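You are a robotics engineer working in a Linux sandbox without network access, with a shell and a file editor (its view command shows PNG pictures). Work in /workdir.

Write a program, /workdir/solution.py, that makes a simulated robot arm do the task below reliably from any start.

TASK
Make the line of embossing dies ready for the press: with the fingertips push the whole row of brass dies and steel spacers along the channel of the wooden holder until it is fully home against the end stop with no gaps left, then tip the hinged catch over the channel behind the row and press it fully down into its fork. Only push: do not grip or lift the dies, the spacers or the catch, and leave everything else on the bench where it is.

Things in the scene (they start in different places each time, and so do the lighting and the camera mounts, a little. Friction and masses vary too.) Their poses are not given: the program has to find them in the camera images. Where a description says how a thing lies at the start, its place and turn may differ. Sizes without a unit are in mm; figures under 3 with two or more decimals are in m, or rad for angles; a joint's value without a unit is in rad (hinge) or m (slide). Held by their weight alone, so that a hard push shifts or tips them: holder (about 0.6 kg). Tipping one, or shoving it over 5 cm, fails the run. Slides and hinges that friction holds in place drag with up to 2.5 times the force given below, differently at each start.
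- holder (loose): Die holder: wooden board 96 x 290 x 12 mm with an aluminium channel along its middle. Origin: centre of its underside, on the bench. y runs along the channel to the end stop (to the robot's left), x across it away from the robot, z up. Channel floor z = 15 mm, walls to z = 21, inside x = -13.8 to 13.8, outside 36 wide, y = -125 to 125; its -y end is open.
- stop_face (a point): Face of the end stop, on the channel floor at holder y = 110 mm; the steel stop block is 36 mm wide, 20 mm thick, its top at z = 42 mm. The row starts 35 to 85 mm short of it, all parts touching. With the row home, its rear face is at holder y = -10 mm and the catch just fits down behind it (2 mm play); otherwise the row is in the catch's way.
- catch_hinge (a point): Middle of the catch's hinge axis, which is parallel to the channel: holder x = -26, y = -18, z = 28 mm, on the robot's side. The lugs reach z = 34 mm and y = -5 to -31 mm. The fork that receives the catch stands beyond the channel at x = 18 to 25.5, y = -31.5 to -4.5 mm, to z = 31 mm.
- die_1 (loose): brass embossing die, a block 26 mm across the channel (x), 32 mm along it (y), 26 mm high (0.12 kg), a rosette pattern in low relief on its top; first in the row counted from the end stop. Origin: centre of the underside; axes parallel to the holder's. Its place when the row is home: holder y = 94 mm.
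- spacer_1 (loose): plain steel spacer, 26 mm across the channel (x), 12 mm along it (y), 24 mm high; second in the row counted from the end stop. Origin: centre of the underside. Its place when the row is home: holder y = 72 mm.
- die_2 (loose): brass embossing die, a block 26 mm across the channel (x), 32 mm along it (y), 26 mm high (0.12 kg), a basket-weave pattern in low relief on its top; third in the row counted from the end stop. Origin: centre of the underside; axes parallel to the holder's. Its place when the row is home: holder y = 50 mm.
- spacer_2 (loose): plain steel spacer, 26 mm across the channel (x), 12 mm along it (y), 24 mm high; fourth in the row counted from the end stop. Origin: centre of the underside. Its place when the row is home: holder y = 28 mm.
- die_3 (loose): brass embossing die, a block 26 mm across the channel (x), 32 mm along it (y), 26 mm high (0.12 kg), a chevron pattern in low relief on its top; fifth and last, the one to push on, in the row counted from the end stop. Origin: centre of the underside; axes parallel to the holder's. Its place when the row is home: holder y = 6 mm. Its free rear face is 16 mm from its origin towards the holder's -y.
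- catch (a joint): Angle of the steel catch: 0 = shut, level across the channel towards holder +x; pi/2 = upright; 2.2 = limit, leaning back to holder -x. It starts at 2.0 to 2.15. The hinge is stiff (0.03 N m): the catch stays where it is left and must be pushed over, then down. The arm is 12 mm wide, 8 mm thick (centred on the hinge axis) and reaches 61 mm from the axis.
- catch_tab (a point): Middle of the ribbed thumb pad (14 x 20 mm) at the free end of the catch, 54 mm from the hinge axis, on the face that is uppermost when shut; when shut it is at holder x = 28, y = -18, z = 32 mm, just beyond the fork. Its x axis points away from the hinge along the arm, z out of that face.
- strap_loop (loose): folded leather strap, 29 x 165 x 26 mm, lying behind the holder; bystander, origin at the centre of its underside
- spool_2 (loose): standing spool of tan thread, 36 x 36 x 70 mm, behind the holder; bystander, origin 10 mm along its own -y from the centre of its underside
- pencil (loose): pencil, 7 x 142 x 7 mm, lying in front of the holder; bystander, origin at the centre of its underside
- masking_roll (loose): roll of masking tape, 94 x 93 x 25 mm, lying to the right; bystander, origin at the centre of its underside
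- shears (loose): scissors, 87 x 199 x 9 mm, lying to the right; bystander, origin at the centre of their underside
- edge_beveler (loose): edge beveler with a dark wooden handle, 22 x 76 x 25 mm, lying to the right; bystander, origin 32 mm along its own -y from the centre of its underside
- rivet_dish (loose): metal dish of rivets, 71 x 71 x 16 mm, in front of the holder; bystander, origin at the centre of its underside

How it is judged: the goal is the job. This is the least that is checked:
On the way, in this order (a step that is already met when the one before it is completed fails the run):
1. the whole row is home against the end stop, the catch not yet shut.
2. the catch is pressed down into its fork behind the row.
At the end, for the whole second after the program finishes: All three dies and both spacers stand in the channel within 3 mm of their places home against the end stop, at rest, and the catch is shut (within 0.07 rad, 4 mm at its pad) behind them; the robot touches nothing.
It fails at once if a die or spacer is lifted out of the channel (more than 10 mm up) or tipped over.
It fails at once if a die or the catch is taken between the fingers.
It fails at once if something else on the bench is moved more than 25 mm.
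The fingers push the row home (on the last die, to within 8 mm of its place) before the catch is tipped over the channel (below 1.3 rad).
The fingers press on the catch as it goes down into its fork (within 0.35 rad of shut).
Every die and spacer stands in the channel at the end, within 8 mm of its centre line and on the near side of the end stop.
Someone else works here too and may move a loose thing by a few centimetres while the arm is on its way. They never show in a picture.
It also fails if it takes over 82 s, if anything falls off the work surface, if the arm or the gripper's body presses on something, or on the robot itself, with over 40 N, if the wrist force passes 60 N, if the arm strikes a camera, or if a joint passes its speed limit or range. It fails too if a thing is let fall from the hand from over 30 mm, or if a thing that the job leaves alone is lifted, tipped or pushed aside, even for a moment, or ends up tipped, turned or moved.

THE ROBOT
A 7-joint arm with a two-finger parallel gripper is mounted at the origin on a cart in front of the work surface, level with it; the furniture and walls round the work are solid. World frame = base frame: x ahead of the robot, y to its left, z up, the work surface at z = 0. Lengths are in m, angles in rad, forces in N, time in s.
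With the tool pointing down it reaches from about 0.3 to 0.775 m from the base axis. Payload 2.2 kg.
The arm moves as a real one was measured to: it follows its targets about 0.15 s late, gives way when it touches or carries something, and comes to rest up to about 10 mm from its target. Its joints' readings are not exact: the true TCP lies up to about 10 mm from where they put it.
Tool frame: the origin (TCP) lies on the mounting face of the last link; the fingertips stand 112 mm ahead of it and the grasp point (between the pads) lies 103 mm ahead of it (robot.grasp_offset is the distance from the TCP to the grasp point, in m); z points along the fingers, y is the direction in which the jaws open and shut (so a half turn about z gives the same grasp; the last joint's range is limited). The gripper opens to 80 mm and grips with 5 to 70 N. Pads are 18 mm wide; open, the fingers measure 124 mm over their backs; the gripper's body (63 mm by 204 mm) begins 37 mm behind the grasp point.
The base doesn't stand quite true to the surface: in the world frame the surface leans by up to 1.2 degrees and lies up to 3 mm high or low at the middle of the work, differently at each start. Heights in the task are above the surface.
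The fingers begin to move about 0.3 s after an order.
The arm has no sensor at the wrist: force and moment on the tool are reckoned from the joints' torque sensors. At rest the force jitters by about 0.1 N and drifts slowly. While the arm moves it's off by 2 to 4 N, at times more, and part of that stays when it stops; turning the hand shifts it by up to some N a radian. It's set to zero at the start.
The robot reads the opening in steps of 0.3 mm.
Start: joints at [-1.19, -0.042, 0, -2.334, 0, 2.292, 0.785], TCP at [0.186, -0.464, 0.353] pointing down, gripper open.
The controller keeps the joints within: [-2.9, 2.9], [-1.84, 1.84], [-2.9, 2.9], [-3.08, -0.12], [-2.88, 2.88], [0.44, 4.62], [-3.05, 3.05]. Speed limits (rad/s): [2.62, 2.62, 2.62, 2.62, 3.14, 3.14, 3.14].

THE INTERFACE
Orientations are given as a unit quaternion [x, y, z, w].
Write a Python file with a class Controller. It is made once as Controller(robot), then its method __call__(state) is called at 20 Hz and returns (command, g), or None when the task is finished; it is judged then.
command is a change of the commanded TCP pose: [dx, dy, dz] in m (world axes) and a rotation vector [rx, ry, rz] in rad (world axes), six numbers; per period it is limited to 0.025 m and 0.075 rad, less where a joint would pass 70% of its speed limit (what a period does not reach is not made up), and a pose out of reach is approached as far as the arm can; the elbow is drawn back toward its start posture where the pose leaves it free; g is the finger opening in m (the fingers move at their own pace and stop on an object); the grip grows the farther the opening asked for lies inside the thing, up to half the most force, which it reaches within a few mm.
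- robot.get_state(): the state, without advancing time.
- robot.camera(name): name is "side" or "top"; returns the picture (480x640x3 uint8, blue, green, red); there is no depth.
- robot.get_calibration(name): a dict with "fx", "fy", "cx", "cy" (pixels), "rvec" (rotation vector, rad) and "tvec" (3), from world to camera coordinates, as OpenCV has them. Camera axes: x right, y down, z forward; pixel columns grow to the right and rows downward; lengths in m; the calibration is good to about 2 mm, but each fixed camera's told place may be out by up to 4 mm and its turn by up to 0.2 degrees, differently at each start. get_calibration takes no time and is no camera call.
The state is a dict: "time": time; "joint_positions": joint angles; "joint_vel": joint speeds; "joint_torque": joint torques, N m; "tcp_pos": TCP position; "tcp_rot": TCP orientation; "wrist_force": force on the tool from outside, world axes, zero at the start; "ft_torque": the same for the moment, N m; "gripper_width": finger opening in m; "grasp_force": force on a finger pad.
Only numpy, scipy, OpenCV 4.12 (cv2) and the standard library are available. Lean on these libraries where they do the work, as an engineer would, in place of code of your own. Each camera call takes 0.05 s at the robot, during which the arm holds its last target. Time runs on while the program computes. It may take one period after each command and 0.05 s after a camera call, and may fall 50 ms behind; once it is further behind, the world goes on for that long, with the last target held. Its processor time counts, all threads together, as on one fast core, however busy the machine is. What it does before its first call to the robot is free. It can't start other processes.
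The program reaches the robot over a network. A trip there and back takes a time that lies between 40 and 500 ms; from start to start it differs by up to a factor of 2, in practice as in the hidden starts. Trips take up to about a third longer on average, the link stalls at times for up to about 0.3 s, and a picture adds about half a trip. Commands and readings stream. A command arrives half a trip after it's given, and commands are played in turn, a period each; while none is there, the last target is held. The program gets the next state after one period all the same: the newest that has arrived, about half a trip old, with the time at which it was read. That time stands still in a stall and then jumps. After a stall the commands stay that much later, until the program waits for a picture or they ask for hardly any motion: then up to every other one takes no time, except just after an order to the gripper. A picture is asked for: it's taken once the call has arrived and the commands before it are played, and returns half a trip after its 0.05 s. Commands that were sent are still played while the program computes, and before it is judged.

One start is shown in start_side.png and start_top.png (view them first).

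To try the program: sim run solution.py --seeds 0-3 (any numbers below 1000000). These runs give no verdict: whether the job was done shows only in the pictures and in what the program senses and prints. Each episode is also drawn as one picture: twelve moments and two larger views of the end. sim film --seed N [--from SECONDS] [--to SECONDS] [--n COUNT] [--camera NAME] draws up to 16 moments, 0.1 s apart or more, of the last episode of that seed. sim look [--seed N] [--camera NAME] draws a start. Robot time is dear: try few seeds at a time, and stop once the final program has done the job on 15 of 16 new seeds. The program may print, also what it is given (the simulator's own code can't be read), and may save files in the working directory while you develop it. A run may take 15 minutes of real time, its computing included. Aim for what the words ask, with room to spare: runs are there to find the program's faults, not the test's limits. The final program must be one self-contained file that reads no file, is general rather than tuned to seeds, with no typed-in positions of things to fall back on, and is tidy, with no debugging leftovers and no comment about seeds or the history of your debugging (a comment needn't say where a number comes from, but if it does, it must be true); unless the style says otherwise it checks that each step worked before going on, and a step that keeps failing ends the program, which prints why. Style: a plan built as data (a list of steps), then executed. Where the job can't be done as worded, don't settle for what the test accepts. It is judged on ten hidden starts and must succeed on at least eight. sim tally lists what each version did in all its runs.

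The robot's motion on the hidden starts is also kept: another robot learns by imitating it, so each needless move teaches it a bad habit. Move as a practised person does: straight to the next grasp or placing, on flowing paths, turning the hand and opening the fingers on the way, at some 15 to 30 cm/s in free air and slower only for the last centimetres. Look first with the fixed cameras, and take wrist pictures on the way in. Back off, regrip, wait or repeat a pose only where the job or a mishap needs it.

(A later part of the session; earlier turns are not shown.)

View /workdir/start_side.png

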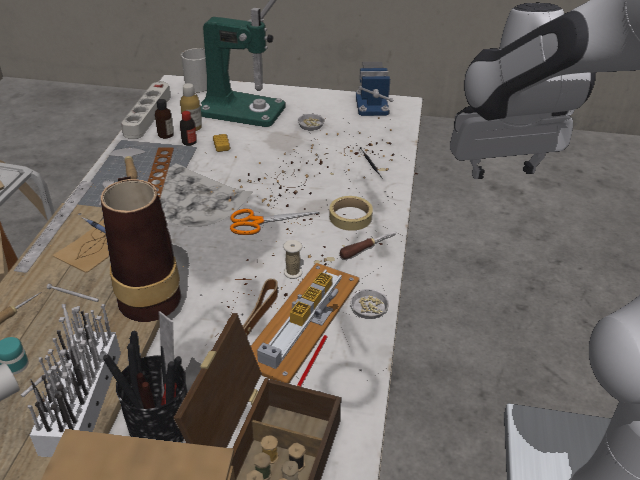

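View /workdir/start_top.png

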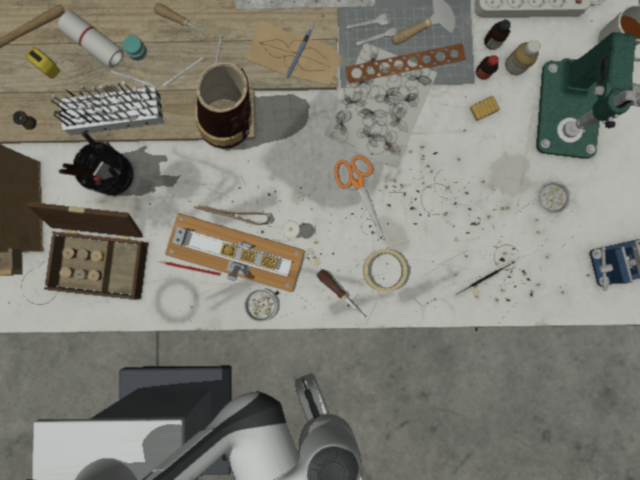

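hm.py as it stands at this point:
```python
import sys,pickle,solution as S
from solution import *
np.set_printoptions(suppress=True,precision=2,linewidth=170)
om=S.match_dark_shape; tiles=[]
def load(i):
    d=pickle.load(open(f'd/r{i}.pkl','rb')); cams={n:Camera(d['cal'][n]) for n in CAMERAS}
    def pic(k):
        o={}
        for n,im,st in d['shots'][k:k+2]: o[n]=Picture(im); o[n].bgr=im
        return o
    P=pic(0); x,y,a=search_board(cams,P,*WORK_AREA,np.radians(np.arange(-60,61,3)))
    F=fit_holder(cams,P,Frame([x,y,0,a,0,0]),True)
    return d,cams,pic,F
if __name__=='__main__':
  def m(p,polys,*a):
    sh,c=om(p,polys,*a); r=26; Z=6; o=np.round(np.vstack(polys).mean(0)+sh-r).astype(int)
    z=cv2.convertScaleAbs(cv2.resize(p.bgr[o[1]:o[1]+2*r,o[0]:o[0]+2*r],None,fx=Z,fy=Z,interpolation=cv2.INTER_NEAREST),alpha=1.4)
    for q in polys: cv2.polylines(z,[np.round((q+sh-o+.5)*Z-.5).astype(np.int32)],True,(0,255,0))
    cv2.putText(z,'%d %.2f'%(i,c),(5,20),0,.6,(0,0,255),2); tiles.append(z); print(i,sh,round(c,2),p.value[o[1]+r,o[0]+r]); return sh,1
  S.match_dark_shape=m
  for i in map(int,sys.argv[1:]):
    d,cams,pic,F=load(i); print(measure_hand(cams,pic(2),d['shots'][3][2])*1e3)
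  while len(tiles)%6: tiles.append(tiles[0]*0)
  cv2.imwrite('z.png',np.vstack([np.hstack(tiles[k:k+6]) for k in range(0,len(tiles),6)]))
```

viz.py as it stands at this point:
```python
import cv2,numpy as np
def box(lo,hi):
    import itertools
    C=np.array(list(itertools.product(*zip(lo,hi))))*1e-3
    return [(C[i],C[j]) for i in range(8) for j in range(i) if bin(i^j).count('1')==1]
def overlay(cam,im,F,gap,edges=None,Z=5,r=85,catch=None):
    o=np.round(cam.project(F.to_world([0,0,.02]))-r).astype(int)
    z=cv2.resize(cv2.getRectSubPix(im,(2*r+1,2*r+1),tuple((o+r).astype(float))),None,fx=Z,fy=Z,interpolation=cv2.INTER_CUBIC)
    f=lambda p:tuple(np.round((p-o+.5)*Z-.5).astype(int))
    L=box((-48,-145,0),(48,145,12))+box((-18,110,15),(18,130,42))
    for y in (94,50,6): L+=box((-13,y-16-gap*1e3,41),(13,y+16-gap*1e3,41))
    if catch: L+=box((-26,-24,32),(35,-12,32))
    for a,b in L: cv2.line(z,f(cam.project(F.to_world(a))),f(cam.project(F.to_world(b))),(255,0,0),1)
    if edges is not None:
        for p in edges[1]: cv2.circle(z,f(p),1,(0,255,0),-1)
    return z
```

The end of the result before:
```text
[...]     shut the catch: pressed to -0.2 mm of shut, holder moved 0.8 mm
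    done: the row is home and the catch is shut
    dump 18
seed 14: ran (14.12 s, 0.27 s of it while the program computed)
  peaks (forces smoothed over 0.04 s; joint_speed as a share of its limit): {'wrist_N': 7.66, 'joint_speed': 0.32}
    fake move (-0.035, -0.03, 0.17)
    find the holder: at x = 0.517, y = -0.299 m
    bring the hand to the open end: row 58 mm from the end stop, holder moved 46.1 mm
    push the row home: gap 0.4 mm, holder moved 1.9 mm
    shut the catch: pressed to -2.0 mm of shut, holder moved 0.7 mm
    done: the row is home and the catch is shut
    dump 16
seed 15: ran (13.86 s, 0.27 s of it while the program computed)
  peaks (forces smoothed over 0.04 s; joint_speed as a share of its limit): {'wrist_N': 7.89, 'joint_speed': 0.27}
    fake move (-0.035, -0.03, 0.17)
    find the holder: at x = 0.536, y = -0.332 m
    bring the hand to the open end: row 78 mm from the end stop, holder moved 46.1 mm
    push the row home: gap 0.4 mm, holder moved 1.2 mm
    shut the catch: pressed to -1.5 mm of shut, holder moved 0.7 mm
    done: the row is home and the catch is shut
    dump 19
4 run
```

```bash
cd /workdir; cat > t7.py <<'E'
from hm import *
from viz import box
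T=[]
for i in range(20):
    d,cams,pic,F=load(i); n,im,_=d['shots'][-1]; F3=Frame(d['notes'][-1][0])
    print(i,tab_is_down(cams['side'],pic(0)['side'],F),tab_is_down(cams['side'],Picture(im),F3),end=' | ')
    if i>=12:
        cam=cams['side']; r=24; Z=9; o=np.round(cam.project(F3.to_world([0.005,-.012,.035]))-r).astype(int)
        z=cv2.convertScaleAbs(cv2.resize(im[o[1]:o[1]+2*r,o[0]:o[0]+2*r],None,fx=Z,fy=Z,interpolation=cv2.INTER_CUBIC),alpha=1.5)
        g=lambda p:tuple(np.round((cam.project(p)-o+.5)*Z-.5).astype(int))
        for a,b in box((21,-28,32),(35,-8,32)): cv2.line(z,g(F3.to_world(a)),g(F3.to_world(b)),(255,0,0))
        T.append(z)
cv2.imwrite('z.png',np.vstack([np.hstack(T[:4]),np.hstack(T[4:])]))
E
python3 t7.py; echo; cat solution.py
```

View /workdir/z.png

```text
0 False False | 1 False True | 2 False True | 3 False True | 4 False False | 5 False False | 6 False True | 7 False True | 8 False True | 9 False True | 10 False True | 11 False True | 12 False False | 13 False True | 14 False True | 15 False True | 16 False True | 17 False True | 18 False True | 19 False True | 
"""Push the row of embossing dies home, then shut the catch behind it.

The cameras and the arm's readings are each several millimetres out, so the hand is
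measured against the holder in the same pictures before it goes down to the work.
Geometry and paths are given in the holder's frame, in metres.
"""
from typing import NamedTuple

import cv2
import numpy as np
from scipy.ndimage import gaussian_filter1d, map_coordinates
from scipy.optimize import least_squares
from scipy.spatial.transform import Rotation

MM = 1e-3
PERIOD = 0.05
CAMERAS = ("top", "side")
WORK_AREA = (0.30, 0.78), (-0.65, 0.10)  # world x and y within which the holder is looked for

# Holder
BOARD_LOW, BOARD_HIGH = np.array([-48, -145, 0]) * MM, np.array([48, 145, 12]) * MM
BOARD_ROUNDING = 4 * MM
FLOOR_Z, SPACER_TOP, DIE_TOP = 15 * MM, 39 * MM, 41 * MM
DIES_HOME_Y, DIE_HALF = np.array([94, 50, 6]) * MM, 16 * MM
ROW_REAR_Y = -10 * MM
HINGE = np.array([-26, -18, 28]) * MM
TAB = np.array([28, -18, 32]) * MM

# Hand, in the tool frame
TIP = np.array([0, 0, 112]) * MM
PAD_HALF = 7.8 * MM
PAD_CENTRE = np.array([0, 0, 104]) * MM
CAP_CENTRE, CAP_RADIUS = np.array([0, 0, -187]) * MM, 33 * MM


class StepFailed(Exception):
    pass


# ---------------------------------------------------------------- perception

class Camera:
    def __init__(self, calibration):
        self.rotation = Rotation.from_rotvec(calibration["rvec"]).as_matrix()
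        self.translation = np.ravel(calibration["tvec"])
        self.focal = np.array([calibration["fx"], calibration["fy"]])
        self.centre = np.array([calibration["cx"], calibration["cy"]])
        self.place = -self.rotation.T @ self.translation
        self.shift = np.zeros(2)  # pixels; makes both cameras agree on the holder
        self.edge_bias = 0.0  # pixels by which the board's outline is found too far out

    def project(self, points):
        q = points @ self.rotation.T + self.translation
        return q[..., :2] / q[..., 2:] * self.focal + self.centre + self.shift


class Picture:
    """A camera image with the colour measures that tell wood and brass from grey."""

    def __init__(self, bgr):
        blue, green, red = cv2.split(cv2.GaussianBlur(bgr.astype(np.float32), (0, 0), 0.6))
        self.chroma = (red - blue) / (red + green + blue + 1)
        wood = cv2.inRange(cv2.cvtColor(bgr, cv2.COLOR_BGR2HSV), (6, 70, 45), (20, 220, 255))
        self.wood = wood.astype(np.float32) / 255
        self.value = bgr.max(axis=2).astype(np.float32)


def sample(image, pixels):
    return map_coordinates(image, [pixels[..., 1], pixels[..., 0]], order=1, mode="nearest")


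class Frame:
    """Pose of the holder: x, y, z, yaw and its two leans."""

    def __init__(self, pose):
        self.pose = np.array(pose, float)
        self.yaw = self.pose[3]
        self.rotation = Rotation.from_euler("ZYX", self.pose[3:]).as_matrix()

    def to_world(self, points):
        return np.asarray(points) @ self.rotation.T + self.pose[:3]

    def from_world(self, points):
        return (points - self.pose[:3]) @ self.rotation


def search_board(cameras, pictures, xs, ys, yaws):
    """Rough x, y and yaw of the board, by matching its outline to the wood colour."""
    cell, half = 3 * MM, 55
    xs, ys = (np.arange(low - half * cell, high + half * cell, cell) for low, high in (xs, ys))
    gx, gy = np.meshgrid(xs, ys, indexing="ij")
    plane = np.stack([gx, gy, np.full_like(gx, BOARD_HIGH[2])], axis=-1)
    wood = np.mean([cv2.remap(picture.wood, cameras[name].project(plane).astype(np.float32), None,
                              cv2.INTER_LINEAR) for name, picture in pictures.items()], axis=0)
    a, b = np.mgrid[-half:half + 1, -half:half + 1] * cell

    def within(x, y, half_x, half_y):
        return (abs(x) < half_x) & (abs(y) < half_y)

    matches = []
    for yaw in yaws:
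        x, y = a * np.cos(yaw) + b * np.sin(yaw), b * np.cos(yaw) - a * np.sin(yaw)
        template = np.select([within(x, y, 18 * MM, 125 * MM), within(x, y, *BOARD_HIGH[:2]),
                              within(x, y, *(BOARD_HIGH[:2] + 12 * MM))], [-0.3, 1, -1])
        score = cv2.matchTemplate(wood, template.astype(np.float32), cv2.TM_CCORR)
        _, best, _, (j, i) = cv2.minMaxLoc(score)
        matches.append((best / np.sum(template > 0), xs[i + half], ys[j + half], yaw))
    score, x, y, yaw = max(matches)
    if score < 0.25:
        raise StepFailed("the holder is not to be seen")
    return x, y, yaw


def board_outline(eye):
    """Points on the board's silhouette as seen from `eye`, and their edges' directions."""
    points, directions = [], []
    for along, across in ((1, 0), (0, 1)):
        for limit in (BOARD_LOW[across], BOARD_HIGH[across]):
            run = np.arange(BOARD_LOW[along] + 6 * MM, BOARD_HIGH[along] - 5 * MM, 4 * MM)
            edge = np.zeros((len(run), 3))
            side = np.sign(limit)
            view = np.array([eye[across] - limit, eye[2]])
            outward = side * np.array([view[1], -view[0]]) / np.linalg.norm(view)
            height = BOARD_HIGH[2] - BOARD_ROUNDING if outward[1] > 0 else BOARD_ROUNDING
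            edge[:, along] = run
            edge[:, [across, 2]] = [limit - side * BOARD_ROUNDING, height] + BOARD_ROUNDING * outward
            points.append(edge)
            directions.append(np.tile(np.eye(3)[along], (len(run), 1)))
    return np.vstack(points), np.vstack(directions)


def board_edges(camera, picture, frame, reach):
    """Where wood gives way to bench within `reach` pixels of the expected outline."""
    points, directions = board_outline(frame.from_world(camera.place))
    pixels = camera.project(frame.to_world(points))
    tangents = camera.project(frame.to_world(points + directions * MM)) - pixels
    normals = tangents[:, ::-1] * [1, -1] / np.linalg.norm(tangents, axis=1, keepdims=True)
    normals *= np.sign(np.sum(normals * (pixels - pixels.mean(axis=0)), axis=1, keepdims=True))
    offsets = np.arange(-reach, reach + 0.01, 0.2)

    def profile(extra):
        return sample(picture.chroma, pixels[:, None] + normals[:, None] * (offsets + extra)[:, None])

    inner, outer = profile(-2), profile(2)
    step = (profile(-0.8) - profile(0.8)) * (inner > 0.1) * (outer < 0.45 * inner)
    best = step.argmax(axis=1)
    found = (step.max(axis=1) > 0.05) & (best > 0) & (best < len(offsets) - 1)
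    return points[found], (pixels + normals * offsets[best, None])[found], normals[found]


def fit_holder(cameras, pictures, frame, calibrate):
    """Fit the board's outline in both pictures.

    With `calibrate` the board's height and lean and the cameras' shifts are fitted too;
    otherwise the board only slides and turns on the surface found before.
    """
    spread = np.array([np.inf, np.inf, 3 * MM, np.inf, 0.012, 0.012, 2, 2, 0.5, 2, 2, 0.5])
    start = frame

    def apply(v):
        if not calibrate:
            return Frame(np.r_[start.to_world([v[0], v[1], 0]), start.yaw + v[2], start.pose[4:]])
        for name, (du, dv, bias) in zip(CAMERAS, v[6:].reshape(2, 3)):
            cameras[name].shift, cameras[name].edge_bias = np.array([du, dv]), bias
        return Frame(v[:6])

    def misfit(v, edges):
        trial = apply(v)
        return np.concatenate([
            np.sum((cameras[name].project(trial.to_world(points)) - pixels) * normals, axis=1)
            + cameras[name].edge_bias
            for name, (points, pixels, normals) in edges.items()])

    def residuals(v, edges):
        error = misfit(v, edges)
        return np.r_[error / (1 + (error / 0.5) ** 2) ** 0.25, v / spread if calibrate else v]

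    v = np.r_[frame.pose, np.zeros(6)] if calibrate else np.zeros(3)
    for reach in (10, 5, 2):
        edges = {name: board_edges(cameras[name], pictures[name], frame, reach) for name in pictures}
        if sum(len(points) for points, _, _ in edges.values()) < 60:
            raise StepFailed("too little of the holder's outline is to be seen")
        v = least_squares(residuals, v, args=(edges,), x_scale="jac", ftol=1e-3, max_nfev=15).x
        frame = apply(v)
    if np.sum(abs(misfit(v, edges)) < 0.8) < 60:
        raise StepFailed("the holder's outline does not fit the pictures")
    return frame


def row_edge_scores(camera, picture, frame, gaps):
    """For each trial gap, how strongly brass ends where the dies' six faces should be."""
    eye = frame.from_world(camera.place)
    across = np.linspace(-8, 8, 7) * MM
    scores = []
    for index, centre in enumerate(DIES_HOME_Y):
        for side in (1, -1):
            y = centre + side * DIE_HALF
            z = DIE_TOP
            if (eye[1] - y) * side > 0:
                z = FLOOR_Z if (index, side) in ((0, 1), (2, -1)) else SPACER_TOP
            points = np.stack(np.broadcast_arrays(across, y - gaps[:, None], z), axis=-1)
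            inner, outer = (np.clip(sample(picture.chroma, camera.project(frame.to_world(
                points + [0, side * lean * MM, 0]))), 0, 0.4) for lean in (-2, 2))
            scores.append(np.mean(inner - outer, axis=1))
    return np.array(scores)


def measure_gap(cameras, pictures, frame):
    """Distance of the row from the end stop."""
    gaps = np.arange(-5, 100, 0.2) * MM
    score = sum(row_edge_scores(cameras[name], pictures[name], frame, gaps).sum(axis=0)
                for name in pictures)
    if score.max() < 0.2:
        raise StepFailed("the dies are not to be seen")
    return gaps[gaussian_filter1d(score, 7).argmax()]


def match_dark_shape(picture, polygons):
    """Pixel offset at which a dark shape, expected at `polygons`, lies, and how well it fits."""
    zoom, rim, reach = 4, 3, 14
    corners = np.vstack(polygons)
    origin = np.floor(corners.min(axis=0)) - rim
    width, height = (np.ceil(corners.max(axis=0)) + rim - origin).astype(int) * zoom
    shape = np.zeros((height, width), np.uint8)
    for polygon in polygons:
        cv2.fillConvexPoly(shape, np.round((polygon - origin) * zoom * 16).astype(np.int32), 1, shift=4)
    disc = cv2.getStructuringElement(cv2.MORPH_ELLIPSE, (4 * zoom + 1,) * 2)
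    outside, inside = cv2.dilate(shape, disc) - shape, shape - cv2.erode(shape, disc)
    template = (outside / outside.sum() - inside / inside.sum()).astype(np.float32)
    margin = reach * zoom
    grid = np.stack(np.meshgrid(np.arange(-margin, width + margin), np.arange(-margin, height + margin)), axis=-1)
    grid = (grid / zoom + origin).astype(np.float32)

    def best_match(image):
        window = cv2.remap(image, grid, None, cv2.INTER_LINEAR, borderMode=cv2.BORDER_REPLICATE)
        _, fit, _, (column, row) = cv2.minMaxLoc(cv2.matchTemplate(window, template, cv2.TM_CCORR))
        return np.array([column, row]), fit, window[row:row + height, column:column + width]

    # Match again with the grey levels clipped, so that a bright background does not pull the shape aside.
    _, _, patch = best_match(-1 / (picture.value + 10))
    patch = -1 / patch - 10
    dark, light = np.median(patch[inside > 0]), np.percentile(patch[outside > 0], 30)
    place, fit, _ = best_match(np.clip((picture.value - dark) / max(light - dark, 10), 0, 1))
    return (place - margin) / zoom, fit


def measure_hand(cameras, pictures, state):
    """Where the fingertips are, less where the readings put them.

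    The top camera sees the dark cap on the wrist, which lies on the tool's axis;
    the side camera sees the black pads of the shut fingers.
    """
    rotation = Rotation.from_quat(state["tcp_rot"])

    def world(points):
        return state["tcp_pos"] + rotation.apply(points)

    turn = np.linspace(0, 2 * np.pi, 40, endpoint=False)
    cap = CAP_CENTRE + CAP_RADIUS * np.stack([np.cos(turn), np.sin(turn), 0 * turn], axis=1)
    facing = np.sign(rotation.inv().apply(cameras["side"].place - state["tcp_pos"])[0])
    square = np.array([(-1, -1), (1, -1), (1, 1), (-1, 1)])
    pad_side = PAD_CENTRE + PAD_HALF * np.insert(square, 0, facing, axis=1)
    pad_top = PAD_CENTRE + PAD_HALF * np.insert(square, 2, -1, axis=1)
    marks = (("top", CAP_CENTRE, [cap], 2 * MM), ("side", PAD_CENTRE, [pad_side, pad_top], 0.7 * MM))

    sightings = []
    for name, centre, faces, accuracy in marks:
        camera = cameras[name]
        shift, fit = match_dark_shape(pictures[name], [camera.project(world(f)) for f in faces])
        if fit < 0.4:
            raise StepFailed(f"the hand is not to be seen in the {name} picture")
        point = world(centre)
        pixel_size = np.linalg.norm(point - camera.place) / camera.focal[0]
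        sightings.append((camera, point, camera.project(point) + shift, pixel_size / accuracy))

    def residuals(offset):
        return np.concatenate([(camera.project(point + offset) - pixel) * weight
                               for camera, point, pixel, weight in sightings] + [offset / (8 * MM)])

    return least_squares(residuals, np.zeros(3), x_scale=MM).x


def tab_is_down(camera, picture, frame):
    """Whether steel covers the wood that shows beyond the fork while the catch is open."""
    points = TAB + np.array([(x, y, 0) for x in (-1, 1, 3) for y in (-6, -3, 0, 3)]) * MM
    return np.mean(sample(picture.chroma, camera.project(frame.to_world(points))) < 0.15) > 0.7


# ---------------------------------------------------------------- the plan

class Waypoint(NamedTuple):
    """A place for the fingertips (mm, holder frame) and the speed to it (m/s)."""
    x: float
    y: float
    z: float
    speed: float
    behind_row: bool = False  # y counts from the row's rear face, wherever that is
    show_pads: bool = False  # the hand is turned for the side camera, not along the channel
    dwell: float = 0.0  # s
    retry_shift: tuple = (0, 0, 0)  # mm, added with each further try


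class Step(NamedTuple):
    name: str
    path: tuple
    check: str  # the Controller method that looks at the result and describes it


FINGER_REACH = 18  # mm from the tool's axis to where a finger's back meets a die
HOME_Y = ROW_REAR_Y / MM - FINGER_REACH
PUSH_Z, CATCH_Y, CLEAR_Z = 32, -26, 107

SURVEY = Step("find the holder", (), "find_holder")
APPROACH = Step("bring the hand to the open end", (
    Waypoint(-40, -125, 80, 0.25, show_pads=True, retry_shift=(-12, 0, 12)),
), "sight_hand")
BEHIND_CATCH = Waypoint(-88, CATCH_Y, 51, 0.15)
PLAN = (
    SURVEY,
    APPROACH,
    # The arm is soft: aiming a few millimetres past the end stop seats the row with a few newtons.
    Step("push the row home", (
        Waypoint(0, -128, 58, 0.15),
        Waypoint(0, -127, PUSH_Z, 0.12),
        Waypoint(0, -FINGER_REACH - 8, PUSH_Z, 0.15, behind_row=True),
        Waypoint(0, HOME_Y - 10, PUSH_Z, 0.07),
        Waypoint(0, HOME_Y + 5, PUSH_Z, 0.025, dwell=0.4, retry_shift=(0, 2, 0)),
        Waypoint(0, HOME_Y - 8, 45, 0.10),
        Waypoint(-12, HOME_Y - 6, CLEAR_Z, 0.20),
        Waypoint(-80, CATCH_Y, CLEAR_Z, 0.20),
        BEHIND_CATCH,
    ), "check_row"),
    # The fingertips rise and fall with the catch's arc: rubbing along it would drag the holder.
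    # They press the outer rear part of the thumb pad, well clear of the last die.
    Step("shut the catch", (
        BEHIND_CATCH,
        Waypoint(-76, CATCH_Y, 53, 0.09),
        Waypoint(-56, CATCH_Y, 68, 0.09),
        Waypoint(-39, CATCH_Y, 75, 0.09),
        Waypoint(-20, CATCH_Y, 74, 0.09),
        Waypoint(-4, CATCH_Y, 67, 0.09),
        Waypoint(10, CATCH_Y, 59, 0.09),
        Waypoint(25, CATCH_Y, 52, 0.09),
        Waypoint(33, CATCH_Y, 44, 0.06),
        Waypoint(33, CATCH_Y, 23, 0.04, dwell=0.4, retry_shift=(0, 0, -3)),
        Waypoint(26, CATCH_Y - 6, CLEAR_Z, 0.18),
    ), "check_catch"),
)
TRIES = 3
BLEND_TIME = 0.35  # s over which a path's corners are rounded
SETTLE_TIME = 0.2  # s for the arm to catch up before a picture
TURN_SPEED = 1.3  # rad/s
PAD_VIEW_ANGLE = 0.6  # rad between the pads' sides and facing the side camera
FORCE_LIMIT = 25.0  # N
GAP_TOLERANCE = 1.7 * MM
PRESS_TOLERANCE = 3 * MM
SHUT = 0.0  # finger opening


def trajectory(start, legs):
    """Samples of x, y, z and yaw along legs of (goal, speed, dwell), corners rounded."""
    times, points = [0.0], [start]
    for goal, speed, dwell in legs:
        change = goal - points[-1]
        times.append(times[-1] + max(np.linalg.norm(change[:3]) / speed, abs(change[3]) / TURN_SPEED))
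        times.append(times[-1] + dwell)
        points += [goal, goal]
    window = np.hanning(round(BLEND_TIME / PERIOD) + 3)[1:-1]
    ticks = np.arange(2 - len(window), np.ceil((times[-1] + SETTLE_TIME) / PERIOD) + len(window))
    return np.column_stack([np.convolve(np.interp(ticks * PERIOD, times, axis), window / window.sum(), "valid")
                            for axis in np.transpose(points)])


# ---------------------------------------------------------------- execution

class Controller:
    def __init__(self, robot):
        self.robot = robot
        self.cameras = {name: Camera(robot.get_calibration(name)) for name in CAMERAS}
        self.state = robot.get_state()
        self.tcp = np.array(self.state["tcp_pos"])  # the commanded pose
        self.attitude = Rotation.from_quat(self.state["tcp_rot"])
        self.holder = None
        self.gap = None
        self.hand_offset = np.zeros(3)
        self.trail = []  # where the fingertips have been in this step, by the readings
        self.commands = self.run()

    def __call__(self, state):
        self.state = state
        return next(self.commands, None)

    def run(self):
        for step in PLAN:
            for attempt in range(TRIES):
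                try:
                    if attempt and step not in (SURVEY, APPROACH):
                        yield from self.start_over(step)
                    yield from self.follow(step.path, attempt)
                    print(f"{step.name}: {getattr(self, step.check)()}")
                    break
                except StepFailed as reason:
                    print(f"{step.name}, try {attempt + 1}: {reason}")
            else:
                print(f"stopped: could not {step.name}")
                if step is not SURVEY:
                    yield from self.follow([self.above_hand()], guarded=False)
                return
        print("done: the row is home and the catch is shut")

    # motion

    def commanded_tip(self):
        x_axis = self.attitude.apply([1, 0, 0])
        return np.r_[self.tcp + self.attitude.apply(TIP), np.arctan2(x_axis[1], x_axis[0])]

    def above_hand(self):
        x, y, z = self.holder.from_world(self.commanded_tip()[:3] + self.hand_offset) / MM
        return Waypoint(x, y, max(z, CLEAR_Z), 0.15)

    def goal(self, waypoint, attempt):
        point = (np.array(waypoint[:3]) + attempt * np.array(waypoint.retry_shift)) * MM
        if waypoint.behind_row:
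            point[1] += ROW_REAR_Y - self.gap
        point = self.holder.to_world(point)
        yaw = self.holder.yaw
        if waypoint.show_pads:
            dx, dy, _ = point - self.cameras["side"].place
            yaw = np.arctan2(dy, dx) + PAD_VIEW_ANGLE
        return np.r_[point - self.hand_offset, yaw]

    def follow(self, path, attempt=0, guarded=True):
        if not path:
            return
        legs = [(self.goal(waypoint, attempt), waypoint.speed, waypoint.dwell) for waypoint in path]
        self.trail = []
        for *tip, yaw in trajectory(self.commanded_tip(), legs):
            if guarded and np.linalg.norm(self.state["wrist_force"]) > FORCE_LIMIT:
                raise StepFailed("the hand has run into something")
            self.trail.append(self.state["tcp_pos"] + Rotation.from_quat(self.state["tcp_rot"]).apply(TIP))
            attitude = Rotation.from_euler("xz", [np.pi, yaw])
            tcp = tip - attitude.apply(TIP)
            command = np.r_[tcp - self.tcp, (attitude * self.attitude.inv()).as_rotvec()]
            self.tcp, self.attitude = tcp, attitude
            yield command, SHUT

    def start_over(self, step):
        """After a mishap: lift clear, measure everything again and come in from above."""
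        lookout = APPROACH.path[-1]._replace(z=CLEAR_Z)
        yield from self.follow([self.above_hand(), lookout], guarded=False)
        self.sight_hand()
        yield from self.follow([step.path[0]._replace(z=CLEAR_Z, speed=0.2)])

    # checks

    def look(self, names=CAMERAS):
        images = {name: self.robot.camera(name) for name in names}
        return {name: Picture(image) for name, image in images.items()}

    def find_holder(self):
        pictures = self.look()
        x, y, yaw = search_board(self.cameras, pictures, *WORK_AREA, np.radians(np.arange(-60, 61, 3)))
        self.holder = fit_holder(self.cameras, pictures, Frame([x, y, 0, yaw, 0, 0]), calibrate=True)
        return f"at x = {self.holder.pose[0]:.3f}, y = {self.holder.pose[1]:.3f} m"

    def track_holder(self, pictures):
        """Find the holder again, as it may have been moved."""
        x, y, z, yaw, *lean = self.holder.pose
        x, y, yaw = search_board(self.cameras, pictures, (x - 0.07, x + 0.07), (y - 0.07, y + 0.07),
                                 yaw + np.radians(np.arange(-24, 25, 3)))
        return self.refit_holder(pictures, Frame([x, y, z, yaw, *lean]))

    def refit_holder(self, pictures, guess):
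        """Update the holder's pose and say how far it has moved since the last look."""
        before = self.holder.pose[:2]
        self.holder = fit_holder(self.cameras, pictures, guess, calibrate=False)
        return f"holder moved {np.linalg.norm(self.holder.pose[:2] - before) / MM:.1f} mm"

    def sight_hand(self):
        pictures = self.look()
        state = self.robot.get_state()
        if state["gripper_width"] > 3 * MM:
            raise StepFailed("the fingers are not shut")
        moved = self.track_holder(pictures)
        self.gap = measure_gap(self.cameras, pictures, self.holder)
        self.hand_offset = measure_hand(self.cameras, pictures, state)
        return f"row {self.gap / MM:.0f} mm from the end stop, {moved}"

    def check_row(self):
        pictures = self.look(["top"])
        moved = self.track_holder(pictures)
        self.gap = measure_gap(self.cameras, pictures, self.holder)
        if self.gap > GAP_TOLERANCE:
            raise StepFailed(f"the row is {self.gap / MM:.1f} mm short of the end stop")
        return f"gap {self.gap / MM:.1f} mm, {moved}"

    def check_catch(self):
        pictures = self.look(["side"])
        moved = self.refit_holder(pictures, self.holder)
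        height = self.holder.from_world(np.array(self.trail) + self.hand_offset)[:, 2].min() - TAB[2]
        if height > PRESS_TOLERANCE:
            raise StepFailed(f"the fingertips stopped {height / MM:.1f} mm too high")
        if not tab_is_down(self.cameras["side"], pictures["side"], self.holder):
            raise StepFailed("the catch is not to be seen in its fork")
        return f"pressed to {height / MM:+.1f} mm of shut, {moved}"
```

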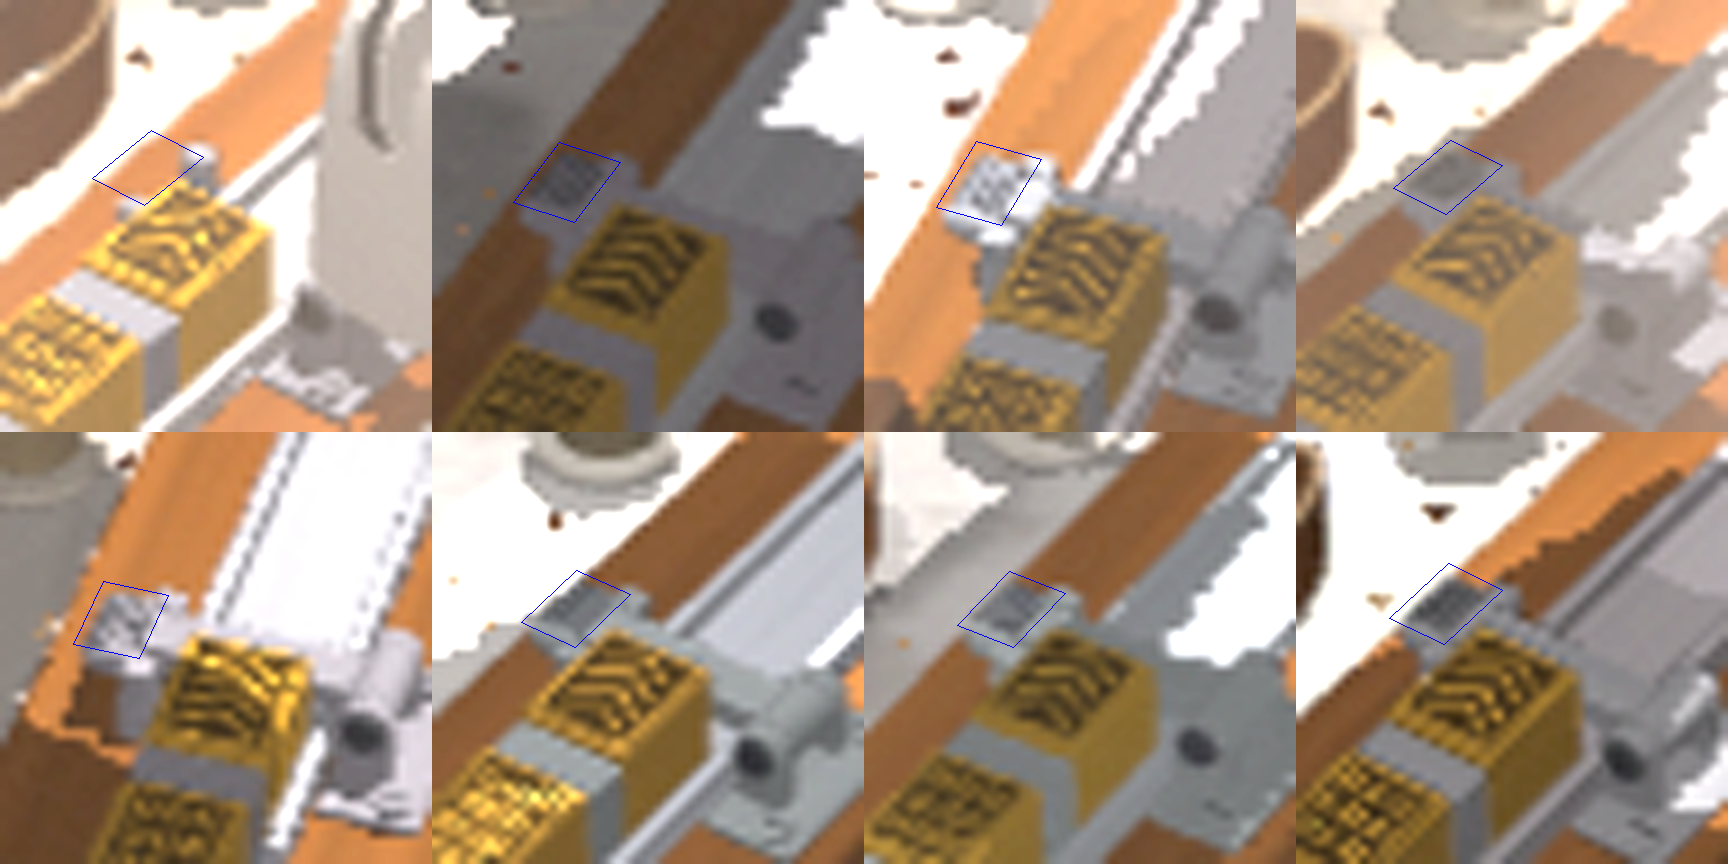

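```bash
cd /workdir; python3 - <<'E'
s=open('solution.py').read()
s=s.replace("HINGE = np.array([-26, -18, 28]) * MM\n","")
s=s.replace("Geometry and paths are given in the holder's frame, in metres.","The plan (PLAN) is a list of steps: each is a fingertip path in the holder's frame and a check.")
s=s.replace("outline in both pictures.","outline in the pictures.")
s=s.replace("    spread = np.array([np.inf","    # Prior spreads of the pose, then of each camera's shift and edge bias.\n    spread = np.array([np.inf")
s=s.replace("    # Match again with the grey levels clipped, so that a bright background does not pull the shape aside.\n","    # Find it roughly, then again with the grey levels clipped to those on either side of its\n    # outline, so that a bright background does not pull it aside.\n")
s=s.replace("""    grid = np.stack(np.meshgrid(np.arange(-margin, width + margin), np.arange(-margin, height + margin)), axis=-1)
    grid = (grid / zoom + origin).astype(np.float32)
""","""    grid = np.meshgrid(np.arange(-margin, width + margin), np.arange(-margin, height + margin))
    grid = (np.stack(grid, axis=-1) / zoom + origin).astype(np.float32)
""")
s=s.replace("side * lean * MM, 0]))), 0, 0.4) for lean in","side * out * MM, 0]))), 0, 0.4) for out in")
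s=s.replace("# rad between the pads' sides and facing the side camera","# rad by which the pads' sides are turned from facing the side camera")
s=s.replace("PUSH_Z, CATCH_Y, CLEAR_Z = 32, -26, 107","PUSH_Z = 32  # mm: above the channel's walls, below the dies' tops\nCATCH_Y = -26  # mm: on the catch, but behind the last die\nCLEAR_Z = 107  # mm: above the upright catch")
open('solution.py','w').write(s)
E
sim run solution.py --seeds 100-107 | grep -vE 'printed|find the'
```

```text
seed 100: ran (13.85 s, 0.15 s of it while the program computed)
  peaks (forces smoothed over 0.04 s; joint_speed as a share of its limit): {'wrist_N': 7.94, 'joint_speed': 0.28}
    bring the hand to the open end: row 55 mm from the end stop, holder moved 0.1 mm
    push the row home: gap 0.2 mm, holder moved 0.5 mm
    shut the catch: pressed to -1.2 mm of shut, holder moved 0.4 mm
    done: the row is home and the catch is shut
seed 101: ran (14.17 s, 0.14 s of it while the program computed)
  peaks (forces smoothed over 0.04 s; joint_speed as a share of its limit): {'wrist_N': 8.2, 'joint_speed': 0.34}
    bring the hand to the open end: row 39 mm from the end stop, holder moved 0.1 mm
    push the row home: gap 0.6 mm, holder moved 1.4 mm
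    shut the catch: pressed to -0.5 mm of shut, holder moved 0.1 mm
    done: the row is home and the catch is shut
seed 102: ran (13.82 s, 0.14 s of it while the program computed)
  peaks (forces smoothed over 0.04 s; joint_speed as a share of its limit): {'wrist_N': 8.14, 'joint_speed': 0.31}
    bring the hand to the open end: row 62 mm from the end stop, holder moved 0.1 mm
    push the row home: gap 0.2 mm, holder moved 0.5 mm
    shut the catch: pressed to -1.7 mm of shut, holder moved 0.4 mm
    done: the row is home and the catch is shut
seed 103: ran (14.18 s, 0.15 s of it while the program computed)
  peaks (forces smoothed over 0.04 s; joint_speed as a share of its limit): {'wrist_N': 8.22, 'joint_speed': 0.33}
    bring the hand to the open end: row 80 mm from the end stop, holder moved 0.1 mm
    push the row home: gap 0.4 mm, holder moved 2.5 mm
    shut the catch: pressed to -2.5 mm of shut, holder moved 0.3 mm
    done: the row is home and the catch is shut
seed 104: ran (13.19 s, 0.12 s of it while the program computed)
  peaks (forces smoothed over 0.04 s; joint_speed as a share of its limit): {'wrist_N': 10.61, 'joint_speed': 0.28}
    bring the hand to the open end: row 47 mm from the end stop, holder moved 0.1 mm
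    push the row home: gap 0.4 mm, holder moved 0.4 mm
    shut the catch: pressed to -1.1 mm of shut, holder moved 0.3 mm
    done: the row is home and the catch is shut
seed 105: ran (14.17 s, 0.12 s of it while the program computed)
  peaks (forces smoothed over 0.04 s; joint_speed as a share of its limit): {'wrist_N': 7.04, 'joint_speed': 0.35}
    bring the hand to the open end: row 78 mm from the end stop, holder moved 0.0 mm
    push the row home: gap 0.2 mm, holder moved 2.5 mm
    shut the catch: pressed to -3.1 mm of shut, holder moved 0.4 mm
    done: the row is home and the catch is shut
seed 106: ran (13.92 s, 0.15 s of it while the program computed)
  peaks (forces smoothed over 0.04 s; joint_speed as a share of its limit): {'wrist_N': 9.19, 'joint_speed': 0.32}
    bring the hand to the open end: row 79 mm from the end stop, holder moved 0.0 mm
    push the row home: gap 0.4 mm, holder moved 0.6 mm
    shut the catch: pressed to -0.6 mm of shut, holder moved 0.5 mm
    done: the row is home and the catch is shut
seed 107: ran (14.12 s, 0.12 s of it while the program computed)
  peaks (forces smoothed over 0.04 s; joint_speed as a share of its limit): {'wrist_N': 10.28, 'joint_speed': 0.34}
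    bring the hand to the open end: row 81 mm from the end stop, holder moved 0.1 mm
    push the row home: gap 0.4 mm, holder moved 0.8 mm
    shut the catch: pressed to -1.6 mm of shut, holder moved 0.2 mm
    done: the row is home and the catch is shut
seed 100 drawn, picture: /workdir/pics/film_33_100.png
seed 101 drawn, picture: /workdir/pics/film_33_101.png
seed 102 drawn, picture: /workdir/pics/film_33_102.png
seed 103 drawn, picture: /workdir/pics/film_33_103.png
seed 104 drawn, picture: /workdir/pics/film_33_104.png
seed 105 drawn, picture: /workdir/pics/film_33_105.png
seed 106 drawn, picture: /workdir/pics/film_33_106.png
seed 107 drawn, picture: /workdir/pics/film_33_107.png
8 run
```

```bash
cd /workdir; sim run solution.py --seeds 108-115 | grep -vE 'printed|find the|drawn'; sim tally; ls pics | grep -E '_1[01][0-9]'; python3 - <<'E'
import cv2,glob,numpy as np
T=[]
for s in range(100,116):
    im=cv2.imread(glob.glob(f'pics/film_*_{s}.png')[0]); t=cv2.resize(im[675+190:675+390,600+170:600+370],None,fx=2.4,fy=2.4,interpolation=cv2.INTER_CUBIC); cv2.putText(t,str(s),(5,25),0,.9,(0,255,255),2); T.append(t)
cv2.imwrite('z.png',np.vstack([np.hstack(T[k:k+4]) for k in range(0,16,4)]))
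E
```

View /workdir/z.png

```text
seed 108: ran (14.08 s, 0.15 s of it while the program computed)
  peaks (forces smoothed over 0.04 s; joint_speed as a share of its limit): {'wrist_N': 10.46, 'joint_speed': 0.3}
    bring the hand to the open end: row 82 mm from the end stop, holder moved 0.2 mm
    push the row home: gap -0.2 mm, holder moved 0.4 mm
    shut the catch: pressed to -0.4 mm of shut, holder moved 0.4 mm
    done: the row is home and the catch is shut
seed 109: ran (14.34 s, 0.14 s of it while the program computed)
  peaks (forces smoothed over 0.04 s; joint_speed as a share of its limit): {'wrist_N': 8.75, 'joint_speed': 0.31}
    bring the hand to the open end: row 75 mm from the end stop, holder moved 0.1 mm
    push the row home: gap 0.0 mm, holder moved 0.6 mm
    shut the catch: pressed to -0.9 mm of shut, holder moved 0.4 mm
    done: the row is home and the catch is shut
seed 110: ran (13.46 s, 0.14 s of it while the program computed)
  peaks (forces smoothed over 0.04 s; joint_speed as a share of its limit): {'wrist_N': 9.12, 'joint_speed': 0.32}
    bring the hand to the open end: row 41 mm from the end stop, holder moved 0.1 mm
    push the row home: gap 0.0 mm, holder moved 1.4 mm
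    shut the catch: pressed to -1.0 mm of shut, holder moved 0.2 mm
    done: the row is home and the catch is shut
seed 111: ran (14.66 s, 0.12 s of it while the program computed)
  peaks (forces smoothed over 0.04 s; joint_speed as a share of its limit): {'wrist_N': 7.72, 'joint_speed': 0.33}
    bring the hand to the open end: row 79 mm from the end stop, holder moved 0.1 mm
    push the row home: gap 0.4 mm, holder moved 1.1 mm
    shut the catch: pressed to -0.7 mm of shut, holder moved 0.8 mm
    done: the row is home and the catch is shut
seed 112: ran (14.07 s, 0.13 s of it while the program computed)
  peaks (forces smoothed over 0.04 s; joint_speed as a share of its limit): {'wrist_N': 9.02, 'joint_speed': 0.27}
    bring the hand to the open end: row 60 mm from the end stop, holder moved 0.2 mm
    push the row home: gap 0.2 mm, holder moved 1.1 mm
    shut the catch: pressed to -2.1 mm of shut, holder moved 0.8 mm
    done: the row is home and the catch is shut
seed 113: ran (13.57 s, 0.15 s of it while the program computed)
  peaks (forces smoothed over 0.04 s; joint_speed as a share of its limit): {'wrist_N': 7.89, 'joint_speed': 0.33}
    bring the hand to the open end: row 35 mm from the end stop, holder moved 0.0 mm
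    push the row home: gap 0.2 mm, holder moved 1.6 mm
    shut the catch: pressed to -1.5 mm of shut, holder moved 0.5 mm
    done: the row is home and the catch is shut
seed 114: ran (13.1 s, 0.14 s of it while the program computed)
  peaks (forces smoothed over 0.04 s; joint_speed as a share of its limit): {'wrist_N': 7.19, 'joint_speed': 0.34}
    bring the hand to the open end: row 53 mm from the end stop, holder moved 0.1 mm
    push the row home: gap 0.2 mm, holder moved 3.2 mm
    shut the catch: pressed to -2.3 mm of shut, holder moved 0.7 mm
    done: the row is home and the catch is shut
seed 115: ran (13.94 s, 0.15 s of it while the program computed)
  peaks (forces smoothed over 0.04 s; joint_speed as a share of its limit): {'wrist_N': 9.12, 'joint_speed': 0.34}
    bring the hand to the open end: row 79 mm from the end stop, holder moved 0.0 mm
    push the row home: gap 0.0 mm, holder moved 0.8 mm
    shut the catch: pressed to -2.9 mm of shut, holder moved 0.3 mm
    done: the row is home and the catch is shut
8 run
version 1, grab.py: 2 runs, on seeds 0-1; peak wrist force 0 N, highest fall 0 mm, largest shift of a thing to be left alone 0 mm
version 2, probe.py: 1 runs, on seeds 0; peak wrist force 1 N, highest fall 0 mm, largest shift of a thing to be left alone 0 mm
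version 3, run_exp.py: 2 runs, on seeds 1-2; peak wrist force 10 N, highest fall 0 mm, largest shift of a thing to be left alone 0 mm
version 4, dev.py: 6 runs, on seeds 1,3-7; peak wrist force 11 N, highest fall 0 mm, largest shift of a thing to be left alone 0 mm
version 5, dev.py: 7 runs, on seeds 4,6-11; peak wrist force 11 N, highest fall 0 mm, largest shift of a thing to be left alone 32 mm
version 6, dev.py: 3 runs, on seeds 3,9-10; peak wrist force 9 N, highest fall 0 mm, largest shift of a thing to be left alone 0 mm
version 7, dev.py: 4 runs, on seeds 12-15; peak wrist force 9 N, highest fall 0 mm, largest shift of a thing to be left alone 0 mm
version 8, solution.py as it stands: 16 runs, on seeds 100-115; peak wrist force 11 N, highest fall 0 mm, largest shift of a thing to be left alone 0 mm
film_33_100.png
film_33_101.png
film_33_102.png
film_33_103.png
film_33_104.png
film_33_105.png
film_33_106.png
film_33_107.png
film_41_108.png
film_41_109.png
film_41_110.png
film_41_111.png
film_41_112.png
film_41_113.png
film_41_114.png
film_41_115.png
```

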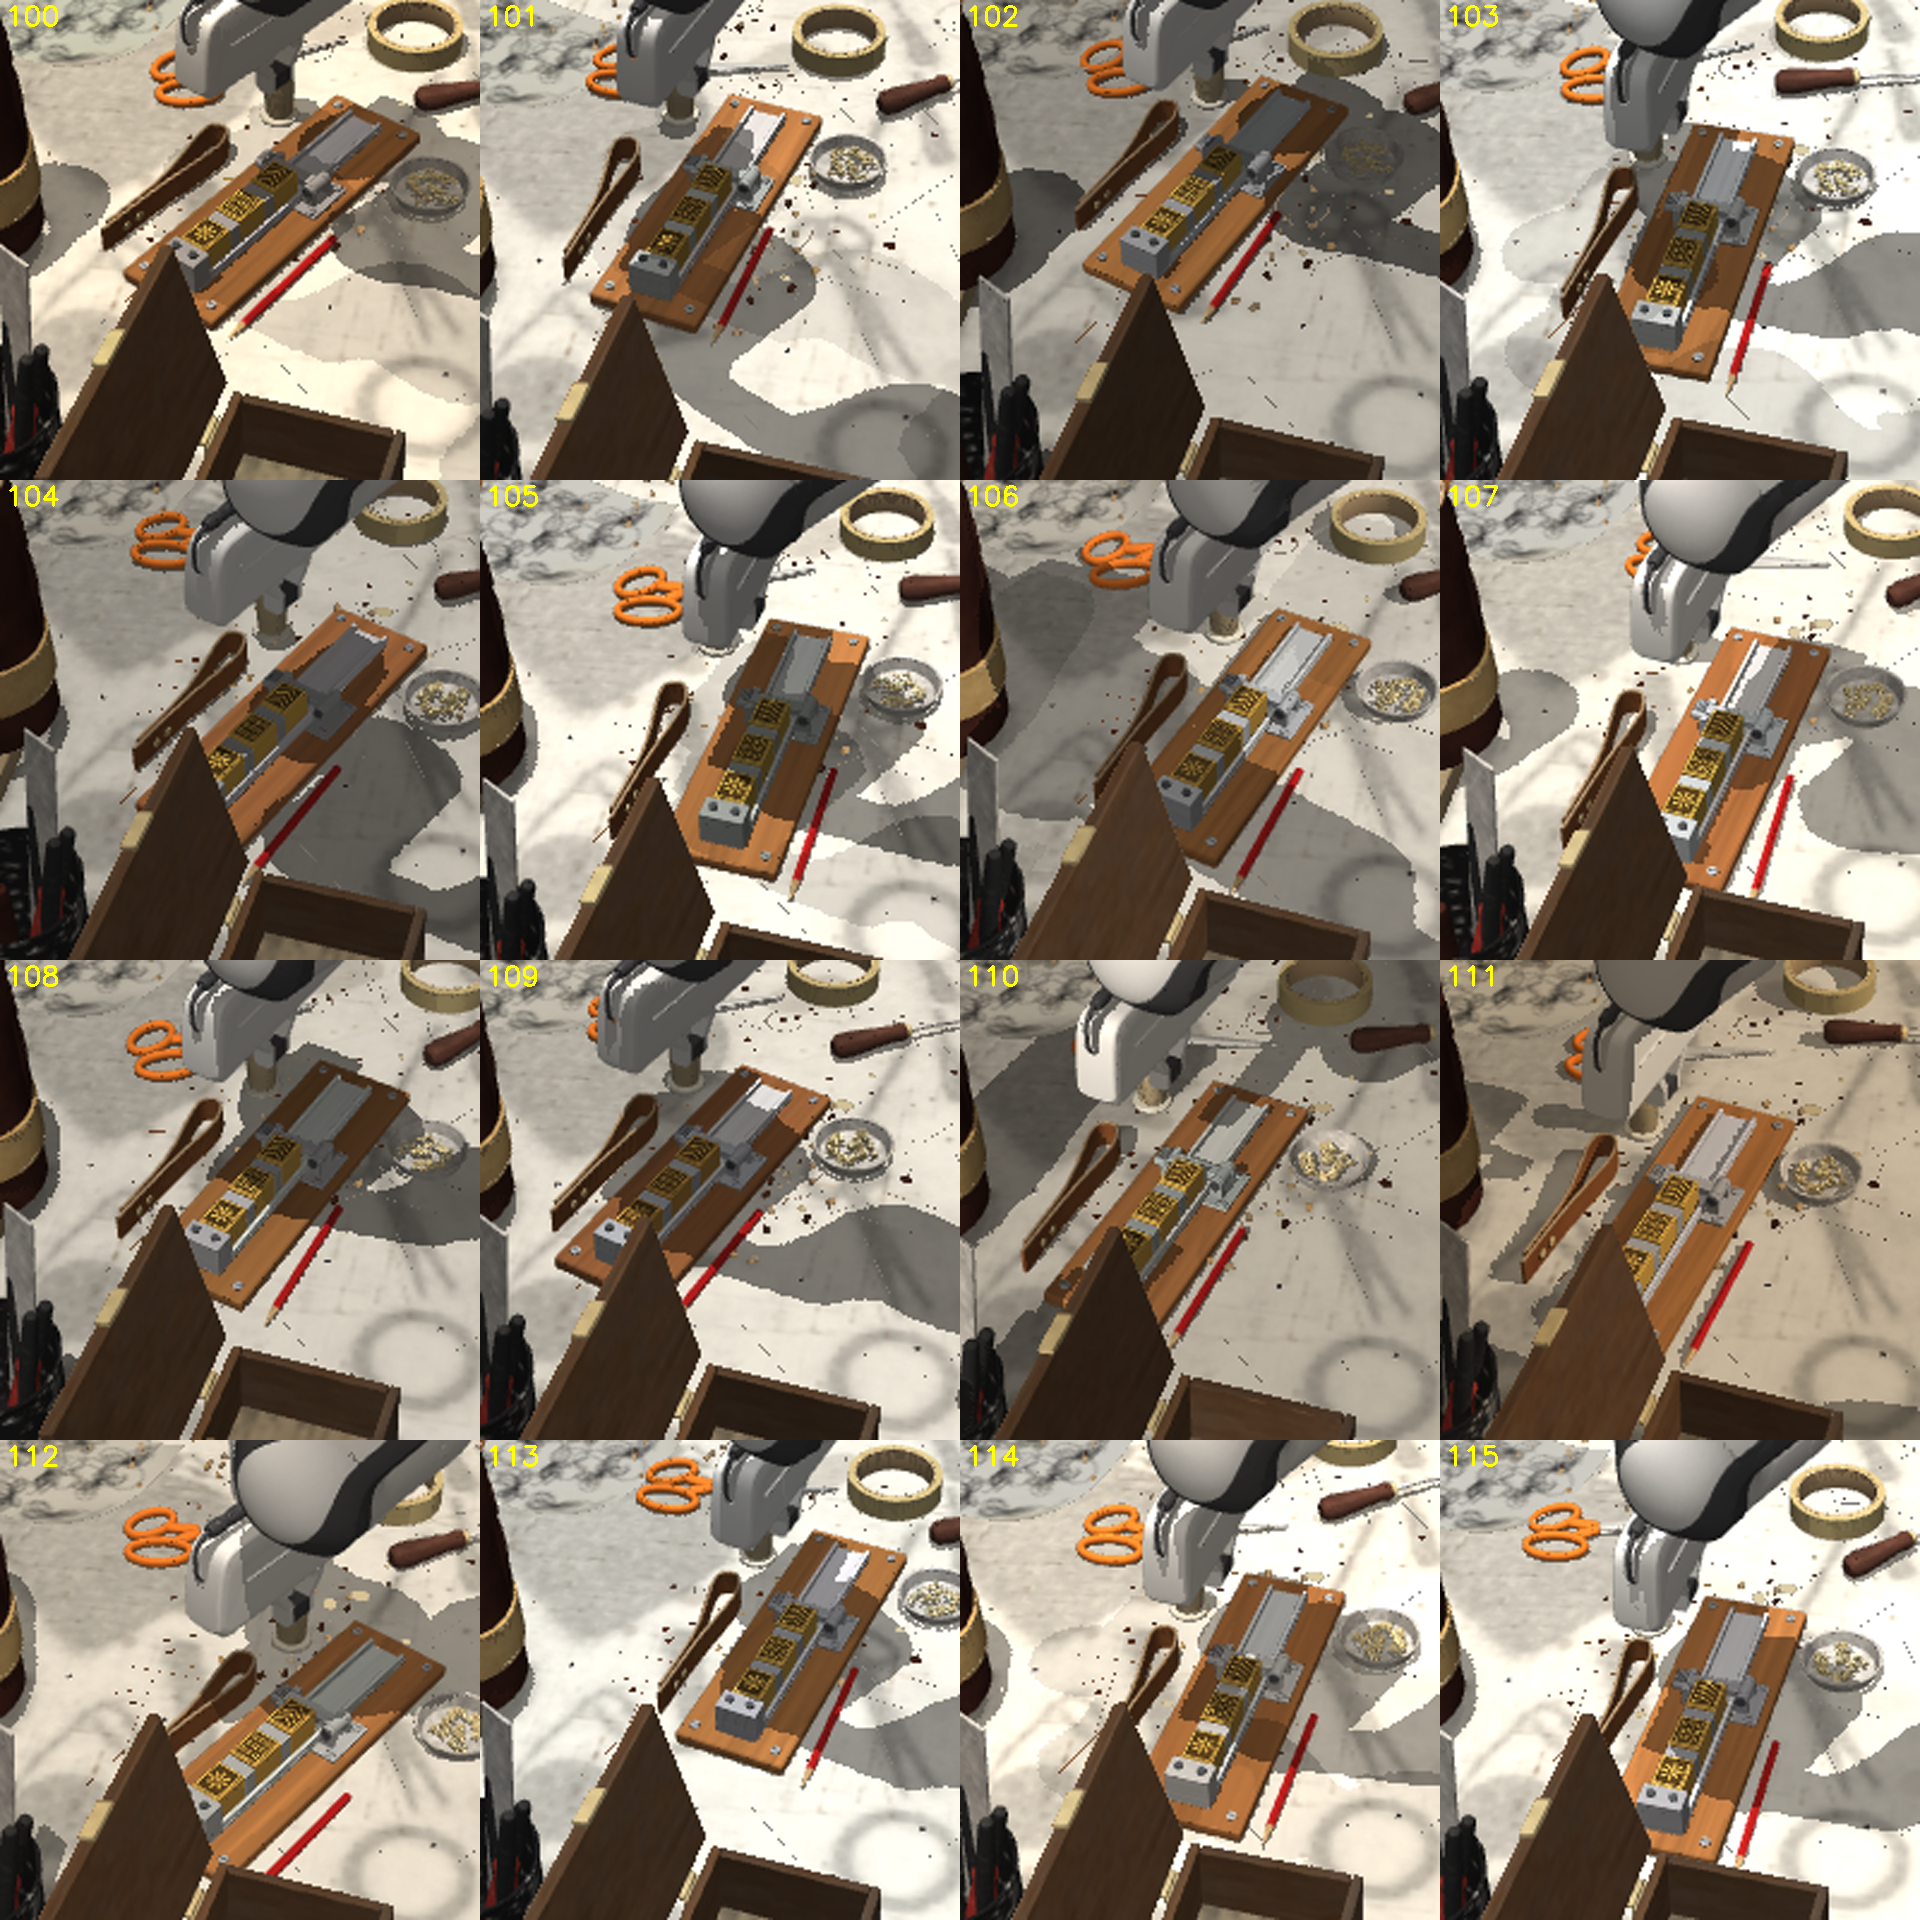

